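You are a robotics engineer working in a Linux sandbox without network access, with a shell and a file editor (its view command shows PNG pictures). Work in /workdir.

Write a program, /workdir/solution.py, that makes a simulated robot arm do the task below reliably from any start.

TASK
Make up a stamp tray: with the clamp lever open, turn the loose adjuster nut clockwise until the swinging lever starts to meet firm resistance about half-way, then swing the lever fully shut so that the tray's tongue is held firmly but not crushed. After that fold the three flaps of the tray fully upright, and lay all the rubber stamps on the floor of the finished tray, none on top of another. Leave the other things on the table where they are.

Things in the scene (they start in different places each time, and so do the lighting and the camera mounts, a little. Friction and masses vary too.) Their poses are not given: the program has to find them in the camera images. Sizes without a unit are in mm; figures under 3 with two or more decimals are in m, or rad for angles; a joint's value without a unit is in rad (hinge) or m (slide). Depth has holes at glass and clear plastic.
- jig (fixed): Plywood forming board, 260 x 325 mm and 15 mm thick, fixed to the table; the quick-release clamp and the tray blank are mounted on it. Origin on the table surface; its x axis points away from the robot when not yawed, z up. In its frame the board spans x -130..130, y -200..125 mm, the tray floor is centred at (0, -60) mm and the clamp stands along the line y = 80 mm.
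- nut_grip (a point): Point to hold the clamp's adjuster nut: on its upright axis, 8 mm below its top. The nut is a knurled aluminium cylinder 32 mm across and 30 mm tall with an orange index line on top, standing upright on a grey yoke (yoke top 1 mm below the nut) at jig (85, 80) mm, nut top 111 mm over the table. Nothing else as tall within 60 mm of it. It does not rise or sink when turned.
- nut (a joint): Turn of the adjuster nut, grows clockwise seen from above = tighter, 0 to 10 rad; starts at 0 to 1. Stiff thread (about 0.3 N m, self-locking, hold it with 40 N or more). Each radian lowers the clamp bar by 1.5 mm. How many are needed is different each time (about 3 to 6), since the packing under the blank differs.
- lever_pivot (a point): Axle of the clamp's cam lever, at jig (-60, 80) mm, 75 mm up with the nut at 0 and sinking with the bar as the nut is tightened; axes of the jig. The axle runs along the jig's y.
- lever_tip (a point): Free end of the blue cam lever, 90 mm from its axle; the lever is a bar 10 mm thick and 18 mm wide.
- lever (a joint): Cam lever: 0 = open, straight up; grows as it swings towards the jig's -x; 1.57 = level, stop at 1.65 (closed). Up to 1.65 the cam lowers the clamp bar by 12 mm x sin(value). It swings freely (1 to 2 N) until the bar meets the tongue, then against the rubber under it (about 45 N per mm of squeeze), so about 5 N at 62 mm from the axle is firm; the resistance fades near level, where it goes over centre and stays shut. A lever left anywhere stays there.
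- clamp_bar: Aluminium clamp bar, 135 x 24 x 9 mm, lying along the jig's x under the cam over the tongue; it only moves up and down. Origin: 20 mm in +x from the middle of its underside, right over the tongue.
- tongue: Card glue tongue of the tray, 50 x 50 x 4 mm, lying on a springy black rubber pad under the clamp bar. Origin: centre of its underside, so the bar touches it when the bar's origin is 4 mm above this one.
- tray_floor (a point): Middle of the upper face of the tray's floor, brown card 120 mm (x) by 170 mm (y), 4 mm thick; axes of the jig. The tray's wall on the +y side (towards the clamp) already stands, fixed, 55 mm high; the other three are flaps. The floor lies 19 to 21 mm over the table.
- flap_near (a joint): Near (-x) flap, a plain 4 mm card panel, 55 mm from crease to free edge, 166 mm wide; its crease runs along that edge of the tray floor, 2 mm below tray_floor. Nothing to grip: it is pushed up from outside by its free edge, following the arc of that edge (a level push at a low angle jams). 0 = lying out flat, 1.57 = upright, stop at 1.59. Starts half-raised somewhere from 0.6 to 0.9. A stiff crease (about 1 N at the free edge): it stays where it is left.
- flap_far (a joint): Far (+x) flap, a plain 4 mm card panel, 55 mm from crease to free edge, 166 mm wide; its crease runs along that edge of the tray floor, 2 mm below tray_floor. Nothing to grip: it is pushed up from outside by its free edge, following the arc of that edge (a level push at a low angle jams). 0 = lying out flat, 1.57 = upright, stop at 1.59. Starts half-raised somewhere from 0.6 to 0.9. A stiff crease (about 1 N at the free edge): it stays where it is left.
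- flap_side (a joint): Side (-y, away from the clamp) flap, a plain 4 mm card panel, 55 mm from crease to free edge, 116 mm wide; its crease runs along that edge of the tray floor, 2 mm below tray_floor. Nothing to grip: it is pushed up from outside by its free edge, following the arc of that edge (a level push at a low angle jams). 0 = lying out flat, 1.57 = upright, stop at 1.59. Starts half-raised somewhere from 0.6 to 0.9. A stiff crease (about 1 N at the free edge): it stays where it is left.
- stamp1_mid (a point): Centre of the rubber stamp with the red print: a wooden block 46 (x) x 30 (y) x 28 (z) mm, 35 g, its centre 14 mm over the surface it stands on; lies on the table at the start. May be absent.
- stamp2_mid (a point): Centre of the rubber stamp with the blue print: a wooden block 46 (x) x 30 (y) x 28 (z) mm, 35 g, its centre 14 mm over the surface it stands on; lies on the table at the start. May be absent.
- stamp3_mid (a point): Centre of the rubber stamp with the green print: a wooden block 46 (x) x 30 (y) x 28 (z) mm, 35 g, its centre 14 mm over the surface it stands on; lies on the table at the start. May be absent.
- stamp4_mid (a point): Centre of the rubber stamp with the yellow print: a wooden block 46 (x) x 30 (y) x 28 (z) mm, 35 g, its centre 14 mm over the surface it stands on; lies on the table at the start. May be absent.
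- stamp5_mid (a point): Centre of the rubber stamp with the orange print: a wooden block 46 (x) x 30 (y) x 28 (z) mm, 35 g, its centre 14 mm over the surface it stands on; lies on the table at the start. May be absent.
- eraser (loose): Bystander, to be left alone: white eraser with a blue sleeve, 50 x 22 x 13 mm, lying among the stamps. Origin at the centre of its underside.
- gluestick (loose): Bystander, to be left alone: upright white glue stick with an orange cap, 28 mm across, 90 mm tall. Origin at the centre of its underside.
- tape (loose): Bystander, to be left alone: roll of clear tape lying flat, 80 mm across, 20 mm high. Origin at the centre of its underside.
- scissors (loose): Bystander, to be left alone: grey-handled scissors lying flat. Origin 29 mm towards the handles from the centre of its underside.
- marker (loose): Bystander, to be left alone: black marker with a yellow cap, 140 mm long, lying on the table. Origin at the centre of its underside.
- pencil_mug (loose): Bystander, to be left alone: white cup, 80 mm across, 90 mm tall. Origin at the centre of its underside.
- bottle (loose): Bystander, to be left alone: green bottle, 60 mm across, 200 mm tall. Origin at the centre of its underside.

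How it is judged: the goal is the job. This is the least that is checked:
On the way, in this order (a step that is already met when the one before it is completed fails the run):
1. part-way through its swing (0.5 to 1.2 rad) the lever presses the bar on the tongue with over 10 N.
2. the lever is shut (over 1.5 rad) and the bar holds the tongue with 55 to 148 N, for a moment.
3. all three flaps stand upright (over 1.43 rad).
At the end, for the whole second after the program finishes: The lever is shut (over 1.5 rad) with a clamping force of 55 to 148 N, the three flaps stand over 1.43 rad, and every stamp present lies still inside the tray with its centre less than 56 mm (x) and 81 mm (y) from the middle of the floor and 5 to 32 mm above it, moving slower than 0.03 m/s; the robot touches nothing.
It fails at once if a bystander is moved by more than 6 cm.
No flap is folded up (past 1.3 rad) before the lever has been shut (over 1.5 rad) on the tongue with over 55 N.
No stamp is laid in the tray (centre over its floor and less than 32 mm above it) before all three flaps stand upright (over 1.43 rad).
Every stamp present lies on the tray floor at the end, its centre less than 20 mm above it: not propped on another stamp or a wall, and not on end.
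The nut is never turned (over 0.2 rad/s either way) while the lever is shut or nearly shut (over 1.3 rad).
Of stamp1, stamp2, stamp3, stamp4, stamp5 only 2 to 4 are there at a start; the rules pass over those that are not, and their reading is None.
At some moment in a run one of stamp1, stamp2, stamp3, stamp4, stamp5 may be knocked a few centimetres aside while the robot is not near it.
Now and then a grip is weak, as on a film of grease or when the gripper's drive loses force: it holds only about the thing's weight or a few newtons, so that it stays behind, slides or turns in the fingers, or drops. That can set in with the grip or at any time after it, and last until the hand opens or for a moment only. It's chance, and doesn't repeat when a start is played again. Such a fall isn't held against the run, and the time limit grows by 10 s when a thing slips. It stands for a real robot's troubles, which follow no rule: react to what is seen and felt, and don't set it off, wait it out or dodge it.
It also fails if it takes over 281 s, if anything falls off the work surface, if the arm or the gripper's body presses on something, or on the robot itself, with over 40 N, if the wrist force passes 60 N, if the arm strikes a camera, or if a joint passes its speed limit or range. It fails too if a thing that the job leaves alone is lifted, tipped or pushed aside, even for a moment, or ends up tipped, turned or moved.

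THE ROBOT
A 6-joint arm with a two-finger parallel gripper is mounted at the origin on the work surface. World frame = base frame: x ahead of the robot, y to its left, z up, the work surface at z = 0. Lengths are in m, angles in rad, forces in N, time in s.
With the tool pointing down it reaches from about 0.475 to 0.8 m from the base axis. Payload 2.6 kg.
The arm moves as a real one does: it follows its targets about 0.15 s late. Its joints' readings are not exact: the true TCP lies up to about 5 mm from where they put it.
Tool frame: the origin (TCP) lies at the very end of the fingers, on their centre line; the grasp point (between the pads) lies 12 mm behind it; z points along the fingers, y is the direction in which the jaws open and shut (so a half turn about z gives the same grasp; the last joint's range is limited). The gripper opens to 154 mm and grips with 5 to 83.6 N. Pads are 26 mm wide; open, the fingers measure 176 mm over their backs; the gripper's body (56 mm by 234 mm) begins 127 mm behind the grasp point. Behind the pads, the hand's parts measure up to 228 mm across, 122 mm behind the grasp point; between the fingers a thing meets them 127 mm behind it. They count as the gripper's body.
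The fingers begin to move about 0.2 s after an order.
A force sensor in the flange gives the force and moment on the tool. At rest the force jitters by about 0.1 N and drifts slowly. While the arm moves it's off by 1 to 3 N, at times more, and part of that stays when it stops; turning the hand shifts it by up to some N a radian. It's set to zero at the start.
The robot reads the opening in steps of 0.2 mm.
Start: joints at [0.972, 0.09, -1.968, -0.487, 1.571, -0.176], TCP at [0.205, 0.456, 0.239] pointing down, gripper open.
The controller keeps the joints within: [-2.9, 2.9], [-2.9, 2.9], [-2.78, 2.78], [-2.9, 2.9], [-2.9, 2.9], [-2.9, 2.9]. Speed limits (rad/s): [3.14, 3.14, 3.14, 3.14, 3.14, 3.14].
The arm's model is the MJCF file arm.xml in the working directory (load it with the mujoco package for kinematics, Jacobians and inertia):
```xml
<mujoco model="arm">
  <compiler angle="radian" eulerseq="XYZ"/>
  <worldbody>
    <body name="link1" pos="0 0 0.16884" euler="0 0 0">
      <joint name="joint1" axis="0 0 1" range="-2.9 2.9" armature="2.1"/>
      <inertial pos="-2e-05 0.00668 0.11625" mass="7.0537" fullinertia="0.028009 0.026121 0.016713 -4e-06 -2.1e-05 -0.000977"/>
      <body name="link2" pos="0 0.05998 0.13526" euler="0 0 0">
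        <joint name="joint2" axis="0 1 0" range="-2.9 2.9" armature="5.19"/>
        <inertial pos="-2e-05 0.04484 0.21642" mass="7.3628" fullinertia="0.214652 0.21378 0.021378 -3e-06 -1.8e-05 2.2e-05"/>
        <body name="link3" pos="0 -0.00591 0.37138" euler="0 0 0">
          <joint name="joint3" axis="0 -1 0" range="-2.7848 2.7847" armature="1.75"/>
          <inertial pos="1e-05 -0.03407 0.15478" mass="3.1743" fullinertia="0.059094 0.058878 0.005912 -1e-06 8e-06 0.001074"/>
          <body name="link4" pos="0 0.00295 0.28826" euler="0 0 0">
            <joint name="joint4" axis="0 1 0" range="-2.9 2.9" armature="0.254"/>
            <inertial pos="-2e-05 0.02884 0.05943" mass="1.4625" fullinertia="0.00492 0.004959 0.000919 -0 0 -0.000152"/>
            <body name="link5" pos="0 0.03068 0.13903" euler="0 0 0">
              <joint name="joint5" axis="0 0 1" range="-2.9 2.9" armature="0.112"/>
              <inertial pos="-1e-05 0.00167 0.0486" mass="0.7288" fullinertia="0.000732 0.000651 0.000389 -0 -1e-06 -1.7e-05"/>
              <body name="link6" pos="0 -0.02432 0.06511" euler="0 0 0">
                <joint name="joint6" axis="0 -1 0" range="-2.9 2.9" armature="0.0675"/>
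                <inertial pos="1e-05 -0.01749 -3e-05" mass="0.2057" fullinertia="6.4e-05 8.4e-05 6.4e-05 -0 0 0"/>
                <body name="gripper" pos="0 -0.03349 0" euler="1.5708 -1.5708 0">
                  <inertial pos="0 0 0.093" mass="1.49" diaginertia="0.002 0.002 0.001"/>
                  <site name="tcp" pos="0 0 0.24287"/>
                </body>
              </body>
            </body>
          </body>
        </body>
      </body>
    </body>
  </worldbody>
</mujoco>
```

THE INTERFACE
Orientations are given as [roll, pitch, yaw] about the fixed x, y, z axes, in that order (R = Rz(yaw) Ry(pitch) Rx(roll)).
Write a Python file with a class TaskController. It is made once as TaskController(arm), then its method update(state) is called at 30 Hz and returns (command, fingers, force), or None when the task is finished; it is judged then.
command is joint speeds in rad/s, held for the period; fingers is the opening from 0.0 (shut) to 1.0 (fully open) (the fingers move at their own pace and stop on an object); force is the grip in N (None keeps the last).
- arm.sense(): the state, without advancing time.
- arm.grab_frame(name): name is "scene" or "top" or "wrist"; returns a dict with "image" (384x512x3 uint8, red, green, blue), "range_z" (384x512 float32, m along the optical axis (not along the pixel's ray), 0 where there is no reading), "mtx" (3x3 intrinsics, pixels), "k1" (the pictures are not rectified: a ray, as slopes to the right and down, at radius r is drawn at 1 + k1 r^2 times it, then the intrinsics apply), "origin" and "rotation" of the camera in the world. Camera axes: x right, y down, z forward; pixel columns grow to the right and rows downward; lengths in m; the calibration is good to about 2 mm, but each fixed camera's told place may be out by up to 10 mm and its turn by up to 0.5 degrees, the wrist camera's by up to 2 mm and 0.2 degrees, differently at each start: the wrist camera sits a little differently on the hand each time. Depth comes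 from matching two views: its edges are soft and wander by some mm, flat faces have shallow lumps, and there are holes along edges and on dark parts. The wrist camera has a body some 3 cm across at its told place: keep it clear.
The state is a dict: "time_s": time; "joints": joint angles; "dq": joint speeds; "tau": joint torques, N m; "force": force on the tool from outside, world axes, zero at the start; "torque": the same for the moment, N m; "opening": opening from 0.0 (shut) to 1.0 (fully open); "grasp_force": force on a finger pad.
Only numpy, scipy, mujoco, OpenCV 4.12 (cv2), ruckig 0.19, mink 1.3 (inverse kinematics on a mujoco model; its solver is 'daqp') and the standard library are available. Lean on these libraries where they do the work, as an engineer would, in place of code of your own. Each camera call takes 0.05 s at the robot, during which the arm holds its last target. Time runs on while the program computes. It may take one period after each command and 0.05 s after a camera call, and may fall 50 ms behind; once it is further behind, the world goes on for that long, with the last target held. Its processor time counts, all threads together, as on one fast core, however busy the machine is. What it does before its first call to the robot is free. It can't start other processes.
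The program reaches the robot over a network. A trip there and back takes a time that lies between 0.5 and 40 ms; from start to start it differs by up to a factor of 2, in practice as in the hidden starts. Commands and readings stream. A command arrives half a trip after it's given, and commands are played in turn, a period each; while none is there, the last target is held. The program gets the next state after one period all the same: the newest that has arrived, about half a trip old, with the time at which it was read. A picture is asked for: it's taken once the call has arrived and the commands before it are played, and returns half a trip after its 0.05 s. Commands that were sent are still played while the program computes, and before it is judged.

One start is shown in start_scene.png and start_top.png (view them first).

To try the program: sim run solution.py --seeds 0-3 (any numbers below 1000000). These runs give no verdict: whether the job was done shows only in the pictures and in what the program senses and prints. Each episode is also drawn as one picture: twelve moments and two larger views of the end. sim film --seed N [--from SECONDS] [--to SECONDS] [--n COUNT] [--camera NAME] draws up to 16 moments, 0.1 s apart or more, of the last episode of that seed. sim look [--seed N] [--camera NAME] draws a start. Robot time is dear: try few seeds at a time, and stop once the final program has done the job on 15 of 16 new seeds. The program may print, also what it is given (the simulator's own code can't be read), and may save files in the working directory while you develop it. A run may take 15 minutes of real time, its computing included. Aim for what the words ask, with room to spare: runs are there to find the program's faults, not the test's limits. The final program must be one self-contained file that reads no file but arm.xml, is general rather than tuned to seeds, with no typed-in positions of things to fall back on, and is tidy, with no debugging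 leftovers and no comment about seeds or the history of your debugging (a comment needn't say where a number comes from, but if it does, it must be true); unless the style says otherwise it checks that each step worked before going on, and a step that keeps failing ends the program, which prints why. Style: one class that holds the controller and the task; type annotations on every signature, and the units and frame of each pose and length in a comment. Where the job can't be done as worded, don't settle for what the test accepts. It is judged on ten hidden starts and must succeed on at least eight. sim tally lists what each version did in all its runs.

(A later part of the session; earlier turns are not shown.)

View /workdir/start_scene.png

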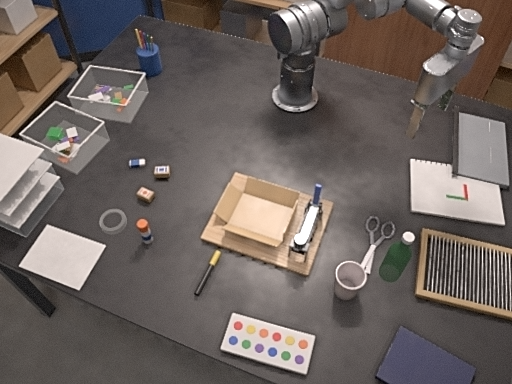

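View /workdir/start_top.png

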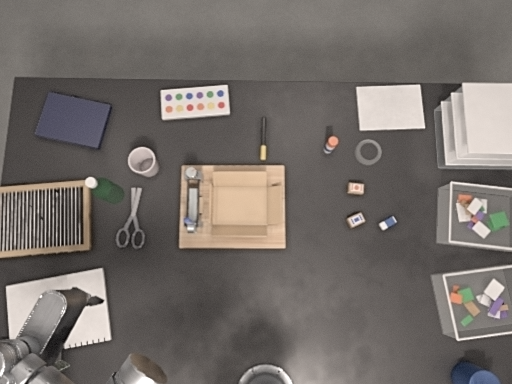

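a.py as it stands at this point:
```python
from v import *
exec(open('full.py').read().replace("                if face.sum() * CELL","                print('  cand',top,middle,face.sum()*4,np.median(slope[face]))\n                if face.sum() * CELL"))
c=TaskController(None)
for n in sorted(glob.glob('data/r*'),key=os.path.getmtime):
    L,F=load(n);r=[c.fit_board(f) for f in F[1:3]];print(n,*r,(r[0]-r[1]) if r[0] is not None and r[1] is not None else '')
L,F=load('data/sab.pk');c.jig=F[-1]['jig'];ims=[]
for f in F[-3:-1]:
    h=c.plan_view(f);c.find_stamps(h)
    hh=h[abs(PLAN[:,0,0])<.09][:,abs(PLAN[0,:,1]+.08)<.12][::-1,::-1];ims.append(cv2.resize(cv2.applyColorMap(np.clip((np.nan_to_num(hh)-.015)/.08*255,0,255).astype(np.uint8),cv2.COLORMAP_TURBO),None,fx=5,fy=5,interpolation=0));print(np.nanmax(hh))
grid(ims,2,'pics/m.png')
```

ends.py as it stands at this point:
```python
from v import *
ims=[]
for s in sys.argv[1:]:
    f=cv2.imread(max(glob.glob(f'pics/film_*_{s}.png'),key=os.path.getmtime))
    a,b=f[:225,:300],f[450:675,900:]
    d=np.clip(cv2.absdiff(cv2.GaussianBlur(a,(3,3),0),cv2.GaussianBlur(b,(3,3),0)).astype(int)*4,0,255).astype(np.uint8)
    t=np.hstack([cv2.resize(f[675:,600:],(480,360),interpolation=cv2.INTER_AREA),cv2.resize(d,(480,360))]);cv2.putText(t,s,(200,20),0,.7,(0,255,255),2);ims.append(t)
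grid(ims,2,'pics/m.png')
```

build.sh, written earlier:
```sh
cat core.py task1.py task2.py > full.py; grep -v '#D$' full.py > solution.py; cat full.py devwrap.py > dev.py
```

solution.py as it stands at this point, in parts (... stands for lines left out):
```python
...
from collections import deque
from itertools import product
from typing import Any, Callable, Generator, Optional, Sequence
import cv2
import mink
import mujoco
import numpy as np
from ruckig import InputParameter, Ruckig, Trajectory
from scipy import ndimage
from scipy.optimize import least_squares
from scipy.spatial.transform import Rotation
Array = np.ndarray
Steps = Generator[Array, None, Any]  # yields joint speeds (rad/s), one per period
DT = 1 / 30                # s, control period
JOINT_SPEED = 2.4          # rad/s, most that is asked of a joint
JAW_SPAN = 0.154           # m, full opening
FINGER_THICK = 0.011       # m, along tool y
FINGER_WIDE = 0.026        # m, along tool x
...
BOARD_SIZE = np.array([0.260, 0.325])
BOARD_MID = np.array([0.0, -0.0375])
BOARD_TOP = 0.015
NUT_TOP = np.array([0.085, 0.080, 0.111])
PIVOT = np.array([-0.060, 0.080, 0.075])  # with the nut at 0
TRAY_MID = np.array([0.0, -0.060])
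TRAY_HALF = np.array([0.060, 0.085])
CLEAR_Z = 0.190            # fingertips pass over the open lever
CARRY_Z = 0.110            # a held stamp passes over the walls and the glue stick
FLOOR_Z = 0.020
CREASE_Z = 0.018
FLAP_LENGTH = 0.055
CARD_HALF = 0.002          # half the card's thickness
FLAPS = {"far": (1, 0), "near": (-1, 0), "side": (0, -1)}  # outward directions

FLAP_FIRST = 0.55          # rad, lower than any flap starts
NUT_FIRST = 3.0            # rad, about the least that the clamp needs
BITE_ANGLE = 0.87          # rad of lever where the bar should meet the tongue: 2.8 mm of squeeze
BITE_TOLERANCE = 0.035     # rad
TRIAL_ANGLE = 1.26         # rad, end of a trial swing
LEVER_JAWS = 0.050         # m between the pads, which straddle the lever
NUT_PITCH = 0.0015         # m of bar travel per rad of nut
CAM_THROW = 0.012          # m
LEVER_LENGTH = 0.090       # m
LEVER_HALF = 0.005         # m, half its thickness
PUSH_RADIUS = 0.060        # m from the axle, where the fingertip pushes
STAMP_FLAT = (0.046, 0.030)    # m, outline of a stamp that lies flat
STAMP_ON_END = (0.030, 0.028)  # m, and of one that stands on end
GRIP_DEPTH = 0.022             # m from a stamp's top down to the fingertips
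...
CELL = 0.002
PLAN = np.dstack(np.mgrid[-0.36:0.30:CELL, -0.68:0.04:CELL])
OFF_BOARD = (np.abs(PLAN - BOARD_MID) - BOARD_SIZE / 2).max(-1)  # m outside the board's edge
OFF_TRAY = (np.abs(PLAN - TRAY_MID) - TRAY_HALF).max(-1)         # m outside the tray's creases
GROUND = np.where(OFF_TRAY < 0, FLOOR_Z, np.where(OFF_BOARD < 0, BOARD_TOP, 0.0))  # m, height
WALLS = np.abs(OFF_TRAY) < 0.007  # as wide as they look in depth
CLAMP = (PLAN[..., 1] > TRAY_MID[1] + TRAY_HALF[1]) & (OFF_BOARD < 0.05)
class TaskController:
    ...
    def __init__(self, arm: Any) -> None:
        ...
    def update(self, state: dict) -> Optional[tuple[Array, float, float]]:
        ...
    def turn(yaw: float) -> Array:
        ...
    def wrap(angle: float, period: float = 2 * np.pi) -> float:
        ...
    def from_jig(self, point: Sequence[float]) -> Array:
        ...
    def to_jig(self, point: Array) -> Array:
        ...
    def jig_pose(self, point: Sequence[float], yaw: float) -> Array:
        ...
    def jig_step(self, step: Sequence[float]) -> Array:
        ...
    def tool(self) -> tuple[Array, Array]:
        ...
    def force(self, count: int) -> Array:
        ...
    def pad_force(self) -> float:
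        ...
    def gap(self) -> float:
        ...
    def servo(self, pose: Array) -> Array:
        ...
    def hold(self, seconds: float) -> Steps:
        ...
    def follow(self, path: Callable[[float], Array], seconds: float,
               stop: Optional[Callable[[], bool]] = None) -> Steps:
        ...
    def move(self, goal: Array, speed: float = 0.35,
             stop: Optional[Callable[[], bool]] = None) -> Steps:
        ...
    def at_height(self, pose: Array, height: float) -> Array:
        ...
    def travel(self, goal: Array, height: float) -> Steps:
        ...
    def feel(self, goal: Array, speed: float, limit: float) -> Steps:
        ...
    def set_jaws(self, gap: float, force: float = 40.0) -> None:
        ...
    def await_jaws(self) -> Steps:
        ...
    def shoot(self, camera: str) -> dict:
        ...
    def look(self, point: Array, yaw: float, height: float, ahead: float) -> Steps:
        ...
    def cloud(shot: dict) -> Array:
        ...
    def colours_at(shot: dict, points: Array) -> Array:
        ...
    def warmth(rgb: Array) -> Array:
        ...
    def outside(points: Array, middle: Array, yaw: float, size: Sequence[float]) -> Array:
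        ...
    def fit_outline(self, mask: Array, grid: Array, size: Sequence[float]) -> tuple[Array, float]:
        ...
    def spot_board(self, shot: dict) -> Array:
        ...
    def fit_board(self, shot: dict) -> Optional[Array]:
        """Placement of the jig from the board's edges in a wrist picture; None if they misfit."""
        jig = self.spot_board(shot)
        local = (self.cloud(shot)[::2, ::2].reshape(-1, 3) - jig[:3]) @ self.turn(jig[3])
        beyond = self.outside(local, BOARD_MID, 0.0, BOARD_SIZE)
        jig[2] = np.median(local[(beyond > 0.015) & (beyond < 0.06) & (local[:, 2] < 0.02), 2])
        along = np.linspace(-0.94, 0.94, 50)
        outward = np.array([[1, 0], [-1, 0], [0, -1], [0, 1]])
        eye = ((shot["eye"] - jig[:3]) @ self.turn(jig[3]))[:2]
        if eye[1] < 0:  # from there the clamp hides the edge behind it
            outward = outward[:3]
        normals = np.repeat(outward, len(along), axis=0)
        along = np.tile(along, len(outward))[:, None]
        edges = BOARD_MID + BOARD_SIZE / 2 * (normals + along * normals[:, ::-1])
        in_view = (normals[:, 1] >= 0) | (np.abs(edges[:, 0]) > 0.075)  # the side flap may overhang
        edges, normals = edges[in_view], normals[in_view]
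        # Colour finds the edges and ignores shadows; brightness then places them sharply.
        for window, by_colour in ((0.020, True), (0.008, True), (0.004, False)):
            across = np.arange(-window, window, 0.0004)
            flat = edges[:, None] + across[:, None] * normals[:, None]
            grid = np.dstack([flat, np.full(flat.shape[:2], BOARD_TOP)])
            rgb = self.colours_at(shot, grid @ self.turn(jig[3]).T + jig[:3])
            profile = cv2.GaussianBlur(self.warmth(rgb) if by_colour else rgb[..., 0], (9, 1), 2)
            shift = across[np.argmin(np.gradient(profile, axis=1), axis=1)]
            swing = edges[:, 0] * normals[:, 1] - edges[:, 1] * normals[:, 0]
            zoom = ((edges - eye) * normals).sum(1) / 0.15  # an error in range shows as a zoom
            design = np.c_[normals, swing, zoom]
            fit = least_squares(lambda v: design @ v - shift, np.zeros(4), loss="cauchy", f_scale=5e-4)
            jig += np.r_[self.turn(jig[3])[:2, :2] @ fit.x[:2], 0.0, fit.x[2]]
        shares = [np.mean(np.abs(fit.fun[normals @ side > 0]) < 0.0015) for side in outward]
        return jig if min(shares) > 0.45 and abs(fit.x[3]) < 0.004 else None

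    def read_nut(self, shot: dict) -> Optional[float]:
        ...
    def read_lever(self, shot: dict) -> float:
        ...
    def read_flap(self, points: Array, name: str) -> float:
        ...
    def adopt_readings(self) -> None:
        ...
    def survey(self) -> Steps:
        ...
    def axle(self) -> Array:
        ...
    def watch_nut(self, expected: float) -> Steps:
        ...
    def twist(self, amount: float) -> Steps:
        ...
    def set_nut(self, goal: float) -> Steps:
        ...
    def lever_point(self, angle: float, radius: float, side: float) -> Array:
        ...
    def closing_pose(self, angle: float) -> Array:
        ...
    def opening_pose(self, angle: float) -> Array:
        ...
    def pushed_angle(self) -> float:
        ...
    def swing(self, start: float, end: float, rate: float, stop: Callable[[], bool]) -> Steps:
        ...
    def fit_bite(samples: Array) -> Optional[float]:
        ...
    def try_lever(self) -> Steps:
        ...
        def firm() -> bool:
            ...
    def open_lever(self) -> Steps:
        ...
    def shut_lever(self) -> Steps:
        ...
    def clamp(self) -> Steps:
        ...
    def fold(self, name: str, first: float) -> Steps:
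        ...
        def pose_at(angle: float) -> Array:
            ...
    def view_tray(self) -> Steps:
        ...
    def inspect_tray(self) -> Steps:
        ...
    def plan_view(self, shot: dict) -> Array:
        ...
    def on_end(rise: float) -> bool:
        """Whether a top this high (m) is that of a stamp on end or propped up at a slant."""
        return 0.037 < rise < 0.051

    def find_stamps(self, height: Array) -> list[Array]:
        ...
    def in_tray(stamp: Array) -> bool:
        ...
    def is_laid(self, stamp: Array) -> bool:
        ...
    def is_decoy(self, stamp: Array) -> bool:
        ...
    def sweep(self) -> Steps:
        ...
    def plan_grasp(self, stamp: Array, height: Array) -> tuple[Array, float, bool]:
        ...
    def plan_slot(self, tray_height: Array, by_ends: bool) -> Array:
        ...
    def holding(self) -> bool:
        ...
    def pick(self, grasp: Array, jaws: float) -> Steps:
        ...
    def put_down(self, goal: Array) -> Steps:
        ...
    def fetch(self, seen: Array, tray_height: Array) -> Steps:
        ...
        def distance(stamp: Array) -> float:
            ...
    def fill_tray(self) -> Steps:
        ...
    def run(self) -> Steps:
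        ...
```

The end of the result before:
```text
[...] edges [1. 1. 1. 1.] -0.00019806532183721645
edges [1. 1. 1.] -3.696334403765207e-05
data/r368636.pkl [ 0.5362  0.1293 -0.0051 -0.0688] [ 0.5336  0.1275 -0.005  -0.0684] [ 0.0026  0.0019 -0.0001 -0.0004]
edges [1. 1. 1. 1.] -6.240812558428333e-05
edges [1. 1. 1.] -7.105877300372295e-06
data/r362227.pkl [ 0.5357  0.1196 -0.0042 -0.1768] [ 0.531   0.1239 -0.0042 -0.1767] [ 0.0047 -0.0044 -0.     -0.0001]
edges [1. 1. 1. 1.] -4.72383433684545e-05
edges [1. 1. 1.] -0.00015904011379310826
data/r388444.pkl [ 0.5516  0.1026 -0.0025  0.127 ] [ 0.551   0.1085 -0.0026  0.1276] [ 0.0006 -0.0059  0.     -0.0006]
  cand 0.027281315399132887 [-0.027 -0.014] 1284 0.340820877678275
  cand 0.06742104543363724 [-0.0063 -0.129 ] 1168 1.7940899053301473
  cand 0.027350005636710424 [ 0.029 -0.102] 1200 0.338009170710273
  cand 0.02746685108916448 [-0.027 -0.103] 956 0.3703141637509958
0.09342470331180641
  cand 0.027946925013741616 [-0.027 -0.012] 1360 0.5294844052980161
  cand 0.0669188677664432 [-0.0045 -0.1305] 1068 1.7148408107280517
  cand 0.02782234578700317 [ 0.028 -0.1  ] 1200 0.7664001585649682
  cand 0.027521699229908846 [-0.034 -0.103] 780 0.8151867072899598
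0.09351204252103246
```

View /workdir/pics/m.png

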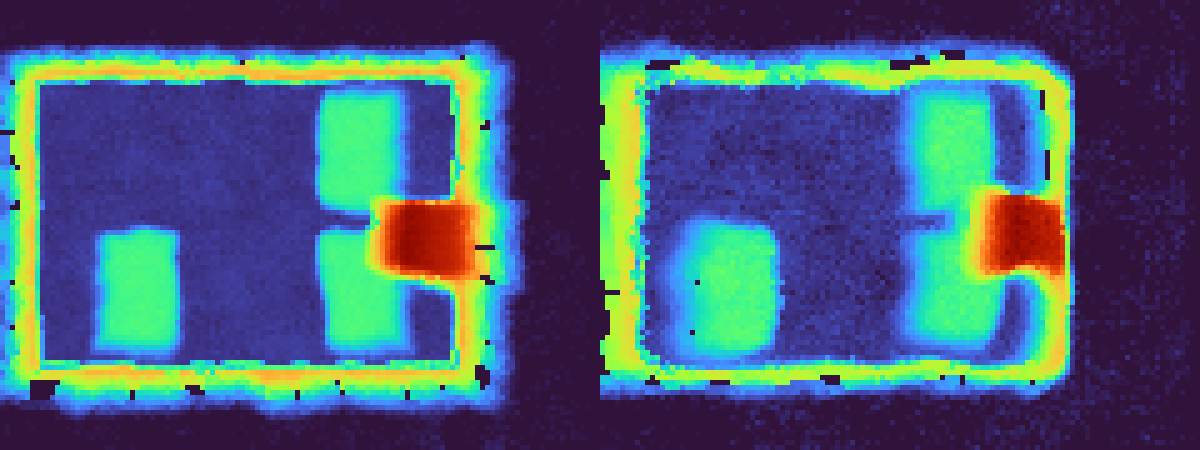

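```bash
cd /workdir; python - <<'E'
s=open('task2.py').read()
s=s.replace('''        """Whether a top this high (m) is that of a stamp on end or propped up at a slant."""
        return 0.037 < rise < 0.051''','''        """Whether a top this high (m) is that of a stamp on end or aslant, alone or on another."""
        return 0.037 < rise < 0.051 or rise > 0.062''')
open('task2.py','w').write(s)
s=open('core.py').read()
s=s.replace("min(shares) > 0.45","min(shares) > 0.6")
open('core.py','w').write(s)
E
sh build.sh; python a.py | grep cand; cat dev.py sab.py > t.py; sim run t.py --seeds 11 | grep -v -e edges -e '^    grip 0.0[23].* 1[45]\.' -e flaps | tail -22; sim run solution.py --seeds 212
```

```text
  cand 0.027281315399132887 [-0.027 -0.014] 1284 0.340820877678275
  cand 0.06742104543363724 [-0.006 -0.13 ] 840 0.7778066933048436
  cand 0.027450224866183662 [ 0.028 -0.102] 1324 0.3883317507323989
  cand 0.027675617889524193 [-0.026 -0.102] 1136 0.4645181159517202
  cand 0.027946925013741616 [-0.027 -0.012] 1360 0.5294844052980161
  cand 0.0669188677664432 [-0.004 -0.129] 772 1.0173160400133063
  cand 0.028251719982000403 [ 0.028 -0.1  ] 1288 0.8566339127237683
  cand 0.02839796837469725 [-0.026 -0.102] 1096 1.0004422522819416
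    inside [[-0.028, -0.015, 0.047, -0.052, 0.027], [-0.026, -0.104, 0.047, 0.052, 0.027]]
    grasp [ 0.154  -0.49    0.0281 -0.6283  0.0281] 0.055999999999999994 False [0. 0.]
    --- put 6
    put [ 0.0294 -0.1031  0.026 ] 0.029986689994815966 14.947400987148285
    inside [[-0.026, -0.104, 0.047, 0.052, 0.027], [-0.028, -0.014, 0.047, -0.052, 0.027], [0.031, -0.102, 0.047, 0.052, 0.027]]
    sweep [[ 0.01   -0.168   0.043  -0.2618  0.028 ]]
    grasp [ 0.008  -0.167   0.0431 -0.2094  0.0281] 0.062 True [-0.0016 -0.0073]
    grip 0.047014307931570756 14.748305679531768
    --- put 7
    inside [[-0.028, -0.014, 0.047, -0.052, 0.027], [-0.012, -0.124, 0.093, 1.152, 0.073], [-0.036, -0.103, 0.047, 1.466, 0.027], [0.03, -0.102, 0.047, 0.052, 0.027]]
    grasp [-0.012  -0.123   0.0928 -0.5236  0.0728] 0.039 True [0.0035 0.0061]
    A stamp stands on end or at a slant; laying it down on the table first.
    put [-0.0734 -0.3986  0.0309] 0.030288063763608087 14.74388837814331
    inside [[-0.026, -0.104, 0.047, 0.105, 0.027], [-0.028, -0.014, 0.047, 0.0, 0.027], [0.03, -0.104, 0.047, 0.052, 0.027]]
    sweep [[-0.069  -0.386   0.0284  1.0472  0.0284]]
    grasp [-0.0687 -0.3873  0.0281  1.0996  0.0281] 0.055999999999999994 False [0. 0.]
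    --- put 8
    inside [[-0.028, -0.014, 0.047, -0.052, 0.027], [-0.026, -0.104, 0.047, -0.052, 0.027], [0.031, -0.108, 0.047, 0.105, 0.027], [0.02, -0.075, 0.047, -0.052, 0.027]]
    sweep []
    Done: 4 stamps lie in the tray.
seed 11 drawn, picture: /workdir/pics/film_43_11.png
1 run
seed 212: ran (156.33 s, 1.02 s of it while the program computed)
  peaks (forces smoothed over 0.04 s; joint_speed as a share of its limit): {'wrist_N': 25.81, 'joint_speed': 0.61}
  printed:
    Nut at 2.75 rad: the lever bites at 0.83 rad.
    Nut at 2.52 rad: the lever bites at 0.87 rad.
    A stamp slipped out on lifting; looking again.
    Done: 4 stamps lie in the tray.
seed 212 drawn, picture: /workdir/pics/film_44_212.png
1 run
```

```bash
cd /workdir; sed -i 's/^NUT_FIRST = 3.0 /NUT_FIRST = 2.7 /' core.py; sh build.sh; awk 'length>105' solution.py; grep -n -i -e seed -e '#D' solution.py; python - <<'E'
import ast,re
s=open('solution.py').read();t=ast.parse(s)
for n in ast.walk(t):
    if isinstance(n,ast.FunctionDef):
        if n.returns is None or any(a.annotation is None and a.arg!='self' for a in n.args.args): print('ann',n.name)
        if len(re.findall(r'\b'+n.name+r'\b',s))<2: print('unused',n.name)
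for m in re.findall(r'^([A-Z_]+) =',s,re.M):
    if len(re.findall(r'\b'+m+r'\b',s))<2: print('unused',m)
E
md5sum solution.py; sim run solution.py --seeds 300-307 | grep -v -e drawn -e printed; python ends.py $(seq 300 307)
```

View /workdir/pics/m.png

```text
unused __init__
8ce617c23a2638024f25ec452b94a618  solution.py
seed 300: ran (127.63 s, 0.55 s of it while the program computed)
  peaks (forces smoothed over 0.04 s; joint_speed as a share of its limit): {'wrist_N': 22.41, 'joint_speed': 0.6}
    Nut at 2.69 rad: the lever bites at 1.00 rad.
    Nut at 3.44 rad: the lever bites at 0.87 rad.
    Done: 3 stamps lie in the tray.
seed 301: ran (146.35 s, 0.8 s of it while the program computed)
  peaks (forces smoothed over 0.04 s; joint_speed as a share of its limit): {'wrist_N': 21.73, 'joint_speed': 0.6}
    Nut at 2.62 rad: the lever bites at 1.16 rad.
    Nut at 3.86 rad: the lever bites at 0.88 rad.
    Done: 4 stamps lie in the tray.
seed 302: ran (142.38 s, 0.84 s of it while the program computed)
  peaks (forces smoothed over 0.04 s; joint_speed as a share of its limit): {'wrist_N': 24.86, 'joint_speed': 0.6}
    Nut at 2.68 rad: the lever bites at 0.95 rad.
    Nut at 3.09 rad: the lever bites at 0.86 rad.
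    Done: 4 stamps lie in the tray.
seed 303: ran (156.42 s, 0.95 s of it while the program computed)
  peaks (forces smoothed over 0.04 s; joint_speed as a share of its limit): {'wrist_N': 24.15, 'joint_speed': 0.61}
    Nut at 2.77 rad: the lever bites at 1.02 rad.
    Nut at 3.52 rad: the lever bites at 0.87 rad.
    A stamp slipped out on lifting; looking again.
    Done: 4 stamps lie in the tray.
seed 304: ran (146.07 s, 0.86 s of it while the program computed)
  peaks (forces smoothed over 0.04 s; joint_speed as a share of its limit): {'wrist_N': 21.86, 'joint_speed': 0.61}
    Nut at 2.46 rad: the lever bites at 1.17 rad.
    Nut at 3.81 rad: the lever bites at 0.87 rad.
    Done: 4 stamps lie in the tray.
seed 305: ran (93.07 s, 0.28 s of it while the program computed)
  peaks (forces smoothed over 0.04 s; joint_speed as a share of its limit): {'wrist_N': 22.78, 'joint_speed': 0.6}
    Nut at 2.53 rad: the lever bites at 0.90 rad.
    Done: 2 stamps lie in the tray.
seed 306: ran (123.19 s, 0.86 s of it while the program computed)
  peaks (forces smoothed over 0.04 s; joint_speed as a share of its limit): {'wrist_N': 22.69, 'joint_speed': 0.6}
    Nut at 2.51 rad: the lever bites at 0.90 rad.
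    Done: 4 stamps lie in the tray.
seed 307: ran (142.74 s, 0.92 s of it while the program computed)
  peaks (forces smoothed over 0.04 s; joint_speed as a share of its limit): {'wrist_N': 28.18, 'joint_speed': 0.6}
    Nut at 2.66 rad: the lever bites at 1.06 rad.
    Nut at 3.61 rad: the lever bites at 0.87 rad.
    Done: 4 stamps lie in the tray.
8 run
```

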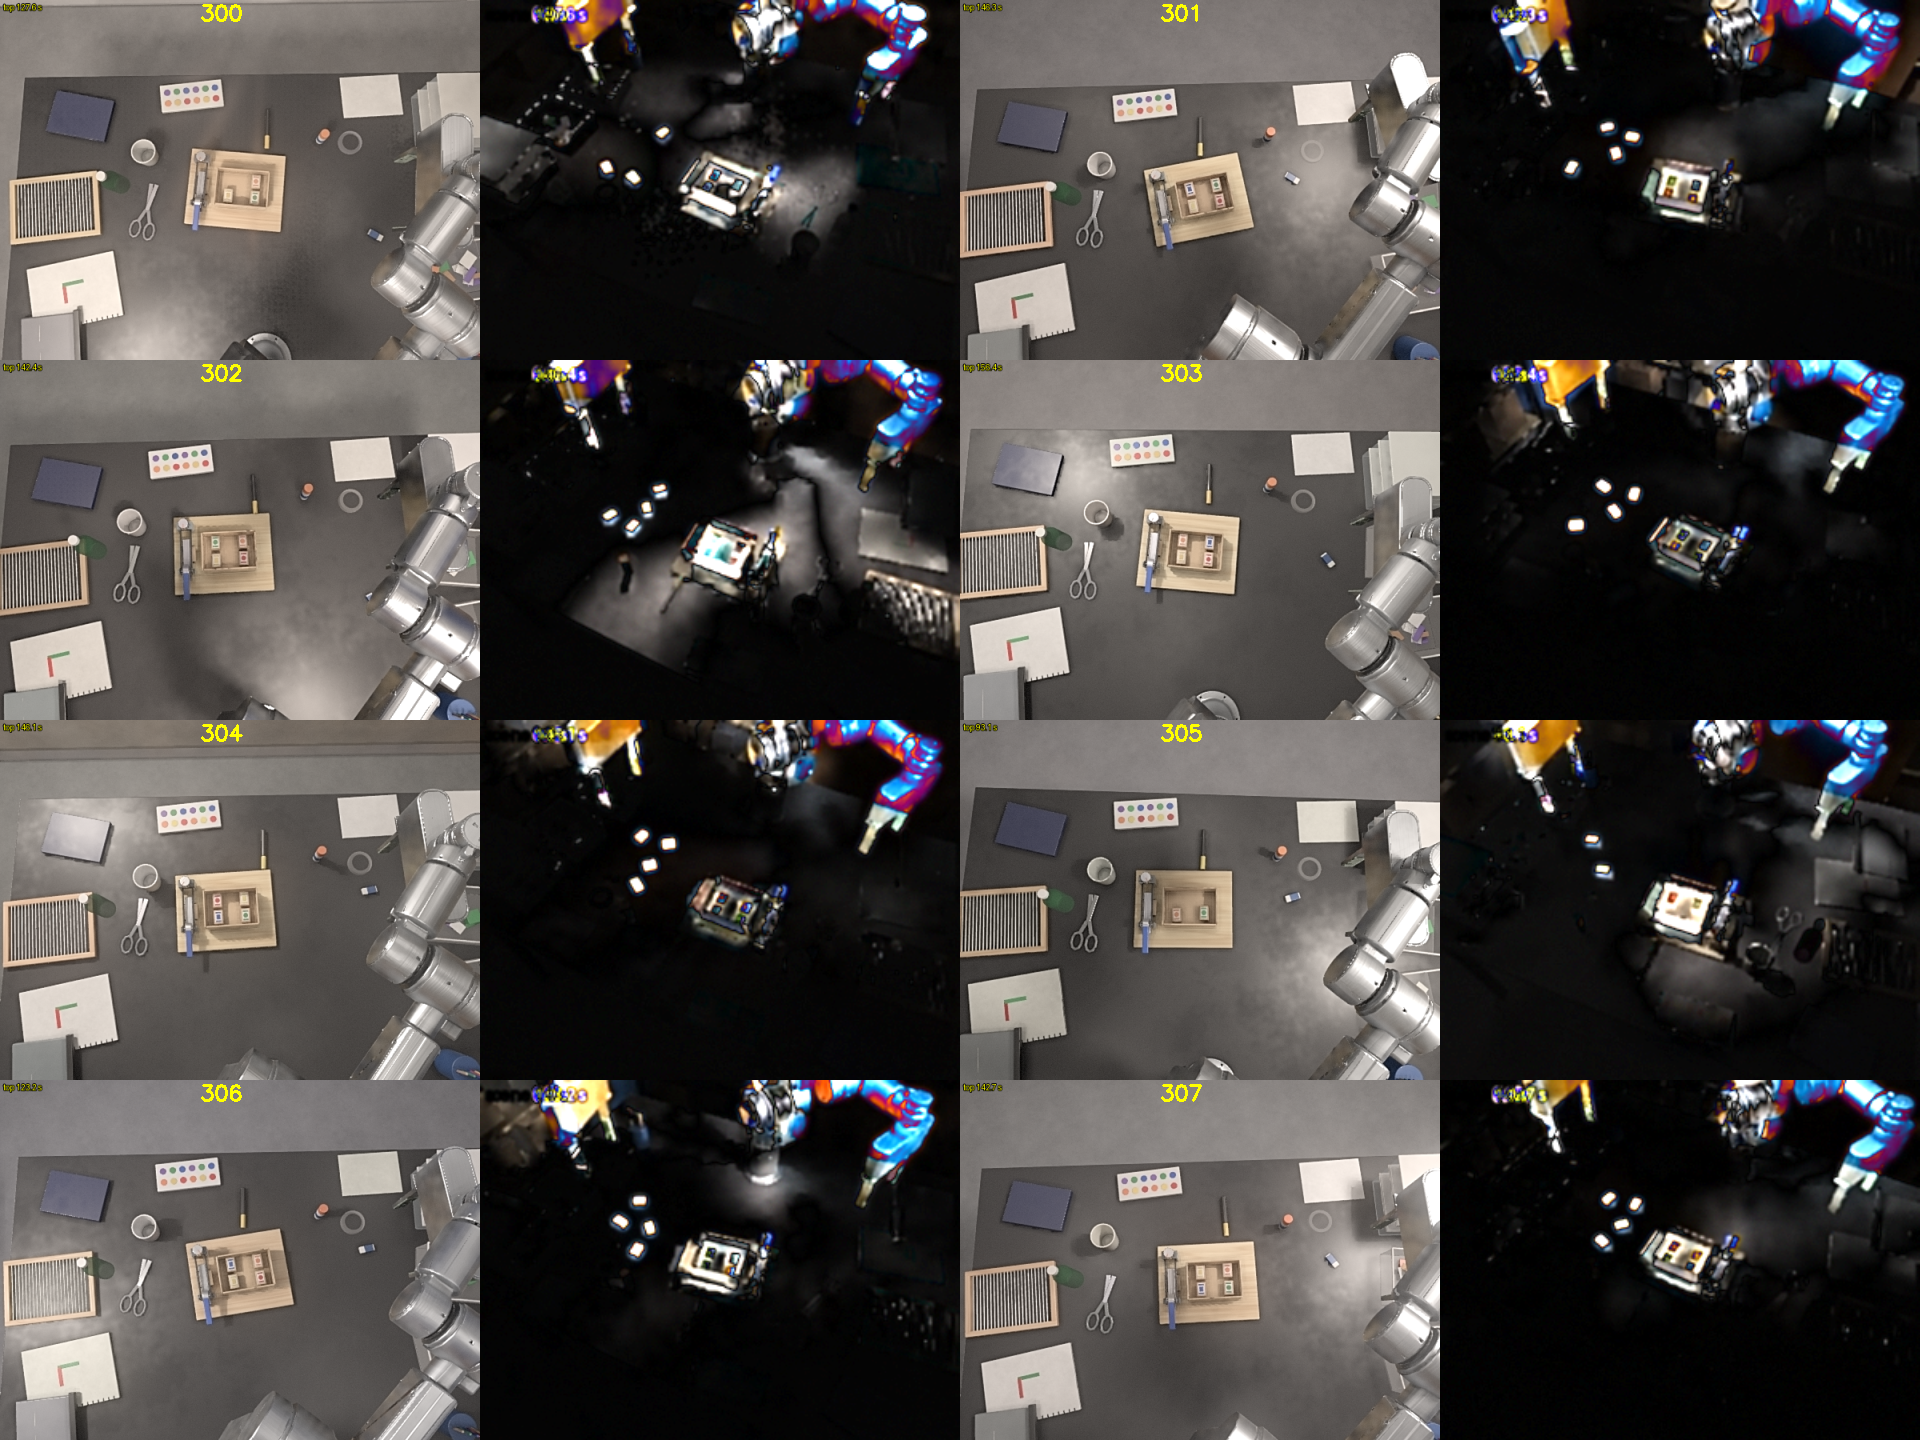

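```bash
cd /workdir; sim run solution.py --seeds 308-315 | grep -v -e drawn -e printed; python ends.py $(seq 308 315); md5sum solution.py; sim tally solution.py | tail -30
```

View /workdir/pics/m.png

```text
seed 308: ran (121.36 s, 0.78 s of it while the program computed)
  peaks (forces smoothed over 0.04 s; joint_speed as a share of its limit): {'wrist_N': 24.99, 'joint_speed': 0.6}
    Nut at 2.68 rad: the lever bites at 0.90 rad.
    The grip on a stamp is weak or empty; looking again.
    Done: 3 stamps lie in the tray.
seed 309: ran (114.14 s, 0.34 s of it while the program computed)
  peaks (forces smoothed over 0.04 s; joint_speed as a share of its limit): {'wrist_N': 24.97, 'joint_speed': 0.6}
    Nut at 2.43 rad: the lever bites at 1.03 rad.
    Nut at 3.22 rad: the lever bites at 0.87 rad.
    Done: 2 stamps lie in the tray.
seed 310: ran (114.05 s, 0.34 s of it while the program computed)
  peaks (forces smoothed over 0.04 s; joint_speed as a share of its limit): {'wrist_N': 25.49, 'joint_speed': 0.6}
    Nut at 2.73 rad: the lever bites at 1.02 rad.
    Nut at 3.49 rad: the lever bites at 0.87 rad.
    Done: 2 stamps lie in the tray.
seed 311: ran (93.49 s, 0.28 s of it while the program computed)
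  peaks (forces smoothed over 0.04 s; joint_speed as a share of its limit): {'wrist_N': 24.16, 'joint_speed': 0.6}
    Nut at 2.75 rad: the lever bites at 0.87 rad.
    Done: 2 stamps lie in the tray.
seed 312: ran (115.17 s, 0.33 s of it while the program computed)
  peaks (forces smoothed over 0.04 s; joint_speed as a share of its limit): {'wrist_N': 23.36, 'joint_speed': 0.61}
    Nut at 2.75 rad: the lever bites at 1.16 rad.
    Nut at 4.12 rad: the lever bites at 0.87 rad.
    Done: 2 stamps lie in the tray.
seed 313: ran (113.47 s, 0.34 s of it while the program computed)
  peaks (forces smoothed over 0.04 s; joint_speed as a share of its limit): {'wrist_N': 25.83, 'joint_speed': 0.6}
    Nut at 2.66 rad: the lever bites at 1.15 rad.
    Nut at 3.92 rad: the lever bites at 0.87 rad.
    Done: 2 stamps lie in the tray.
seed 314: ran (144.04 s, 0.88 s of it while the program computed)
  peaks (forces smoothed over 0.04 s; joint_speed as a share of its limit): {'wrist_N': 23.68, 'joint_speed': 0.6}
    Nut at 2.68 rad: the lever bites at 1.10 rad.
    Nut at 3.73 rad: the lever bites at 0.87 rad.
    Done: 4 stamps lie in the tray.
seed 315: ran (112.02 s, 0.28 s of it while the program computed)
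  peaks (forces smoothed over 0.04 s; joint_speed as a share of its limit): {'wrist_N': 24.85, 'joint_speed': 0.61}
    Nut at 2.67 rad: the lever bites at 0.94 rad.
    Nut at 3.00 rad: the lever bites at 0.87 rad.
    Done: 2 stamps lie in the tray.
8 run
8ce617c23a2638024f25ec452b94a618  solution.py
versions 1-7: 12 runs
version 8, dev.py: 4 runs, on seeds 8-11; peak wrist force 22 N, highest fall 0 mm, largest shift of a thing to be left alone 0 mm
version 9, t.py: 1 runs, on seeds 8; peak wrist force 28 N, highest fall 73 mm, largest shift of a thing to be left alone 0 mm
version 10, t.py: 1 runs, on seeds 11; peak wrist force 23 N, highest fall 62 mm, largest shift of a thing to be left alone 0 mm
version 11, solution.py: 4 runs, on seeds 100-103; peak wrist force 28 N, highest fall 0 mm, largest shift of a thing to be left alone 0 mm
version 12, dev.py: 1 runs, on seeds 102; peak wrist force 27 N, highest fall 0 mm, largest shift of a thing to be left alone 0 mm
version 13, dev.py: 1 runs, on seeds 102; peak wrist force 22 N, highest fall 0 mm, largest shift of a thing to be left alone 0 mm
version 14, solution.py: 16 runs, on seeds 200-215; peak wrist force 50 N, highest fall 0 mm, largest shift of a thing to be left alone 0 mm
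version 15, t.py: 1 runs, on seeds 11; peak wrist force 13 N, highest fall 71 mm, largest shift of a thing to be left alone 0 mm
version 16, dev.py: 1 runs, on seeds 212; peak wrist force 27 N, highest fall 0 mm, largest shift of a thing to be left alone 0 mm
version 17, t.py: 1 runs, on seeds 11; peak wrist force 13 N, highest fall 53 mm, largest shift of a thing to be left alone 0 mm
version 18, solution.py: 1 runs, on seeds 212; peak wrist force 26 N, highest fall 0 mm, largest shift of a thing to be left alone 0 mm
version 19, solution.py as it stands: 16 runs, on seeds 300-315; peak wrist force 28 N, highest fall 0 mm, largest shift of a thing to be left alone 0 mm
```

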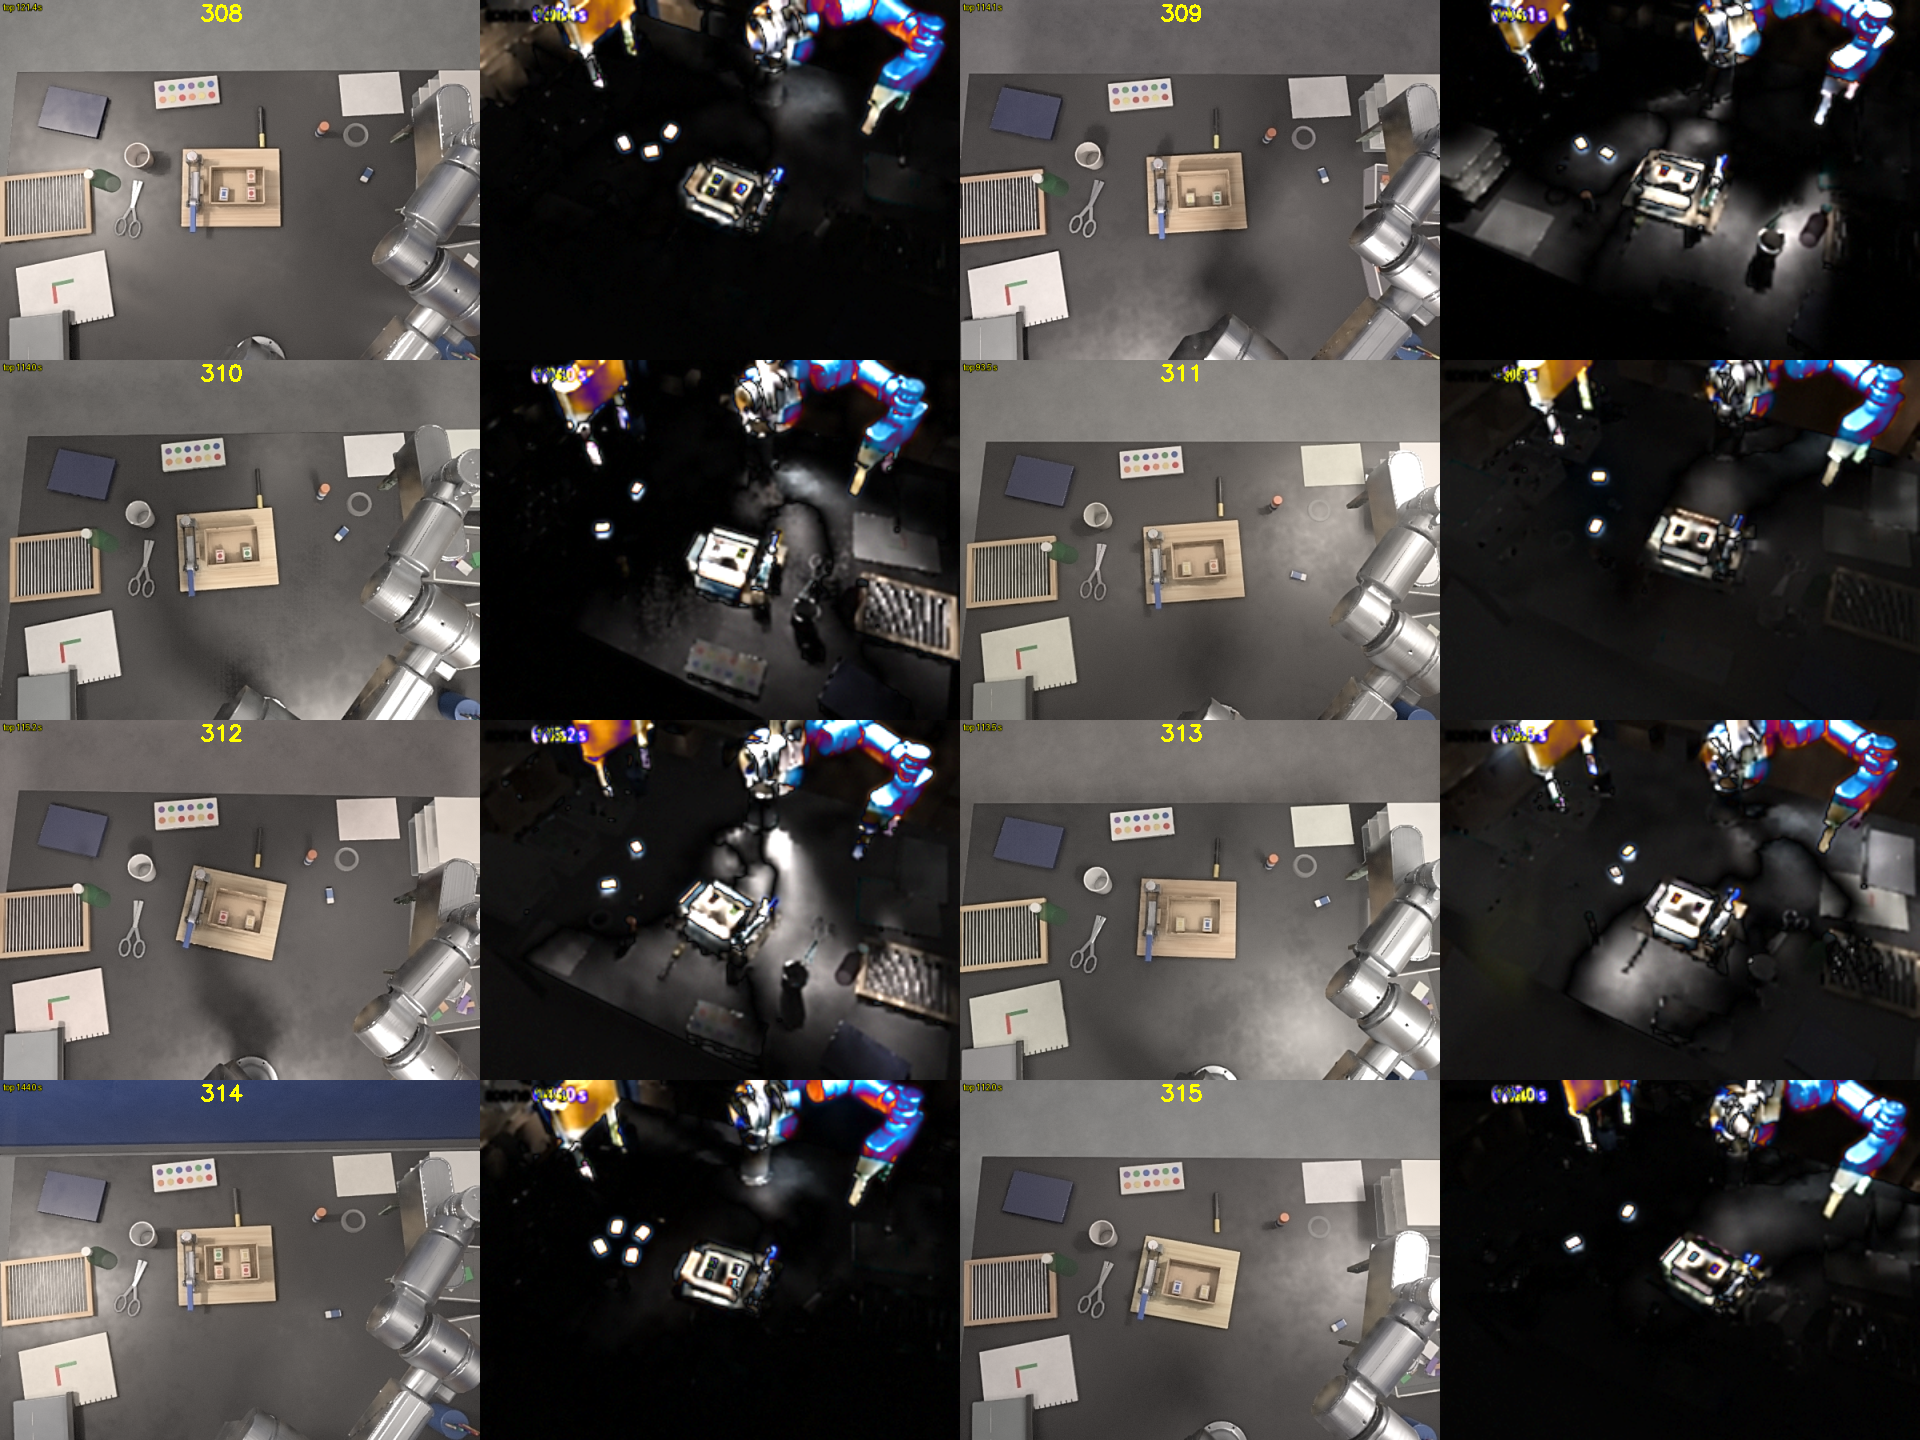

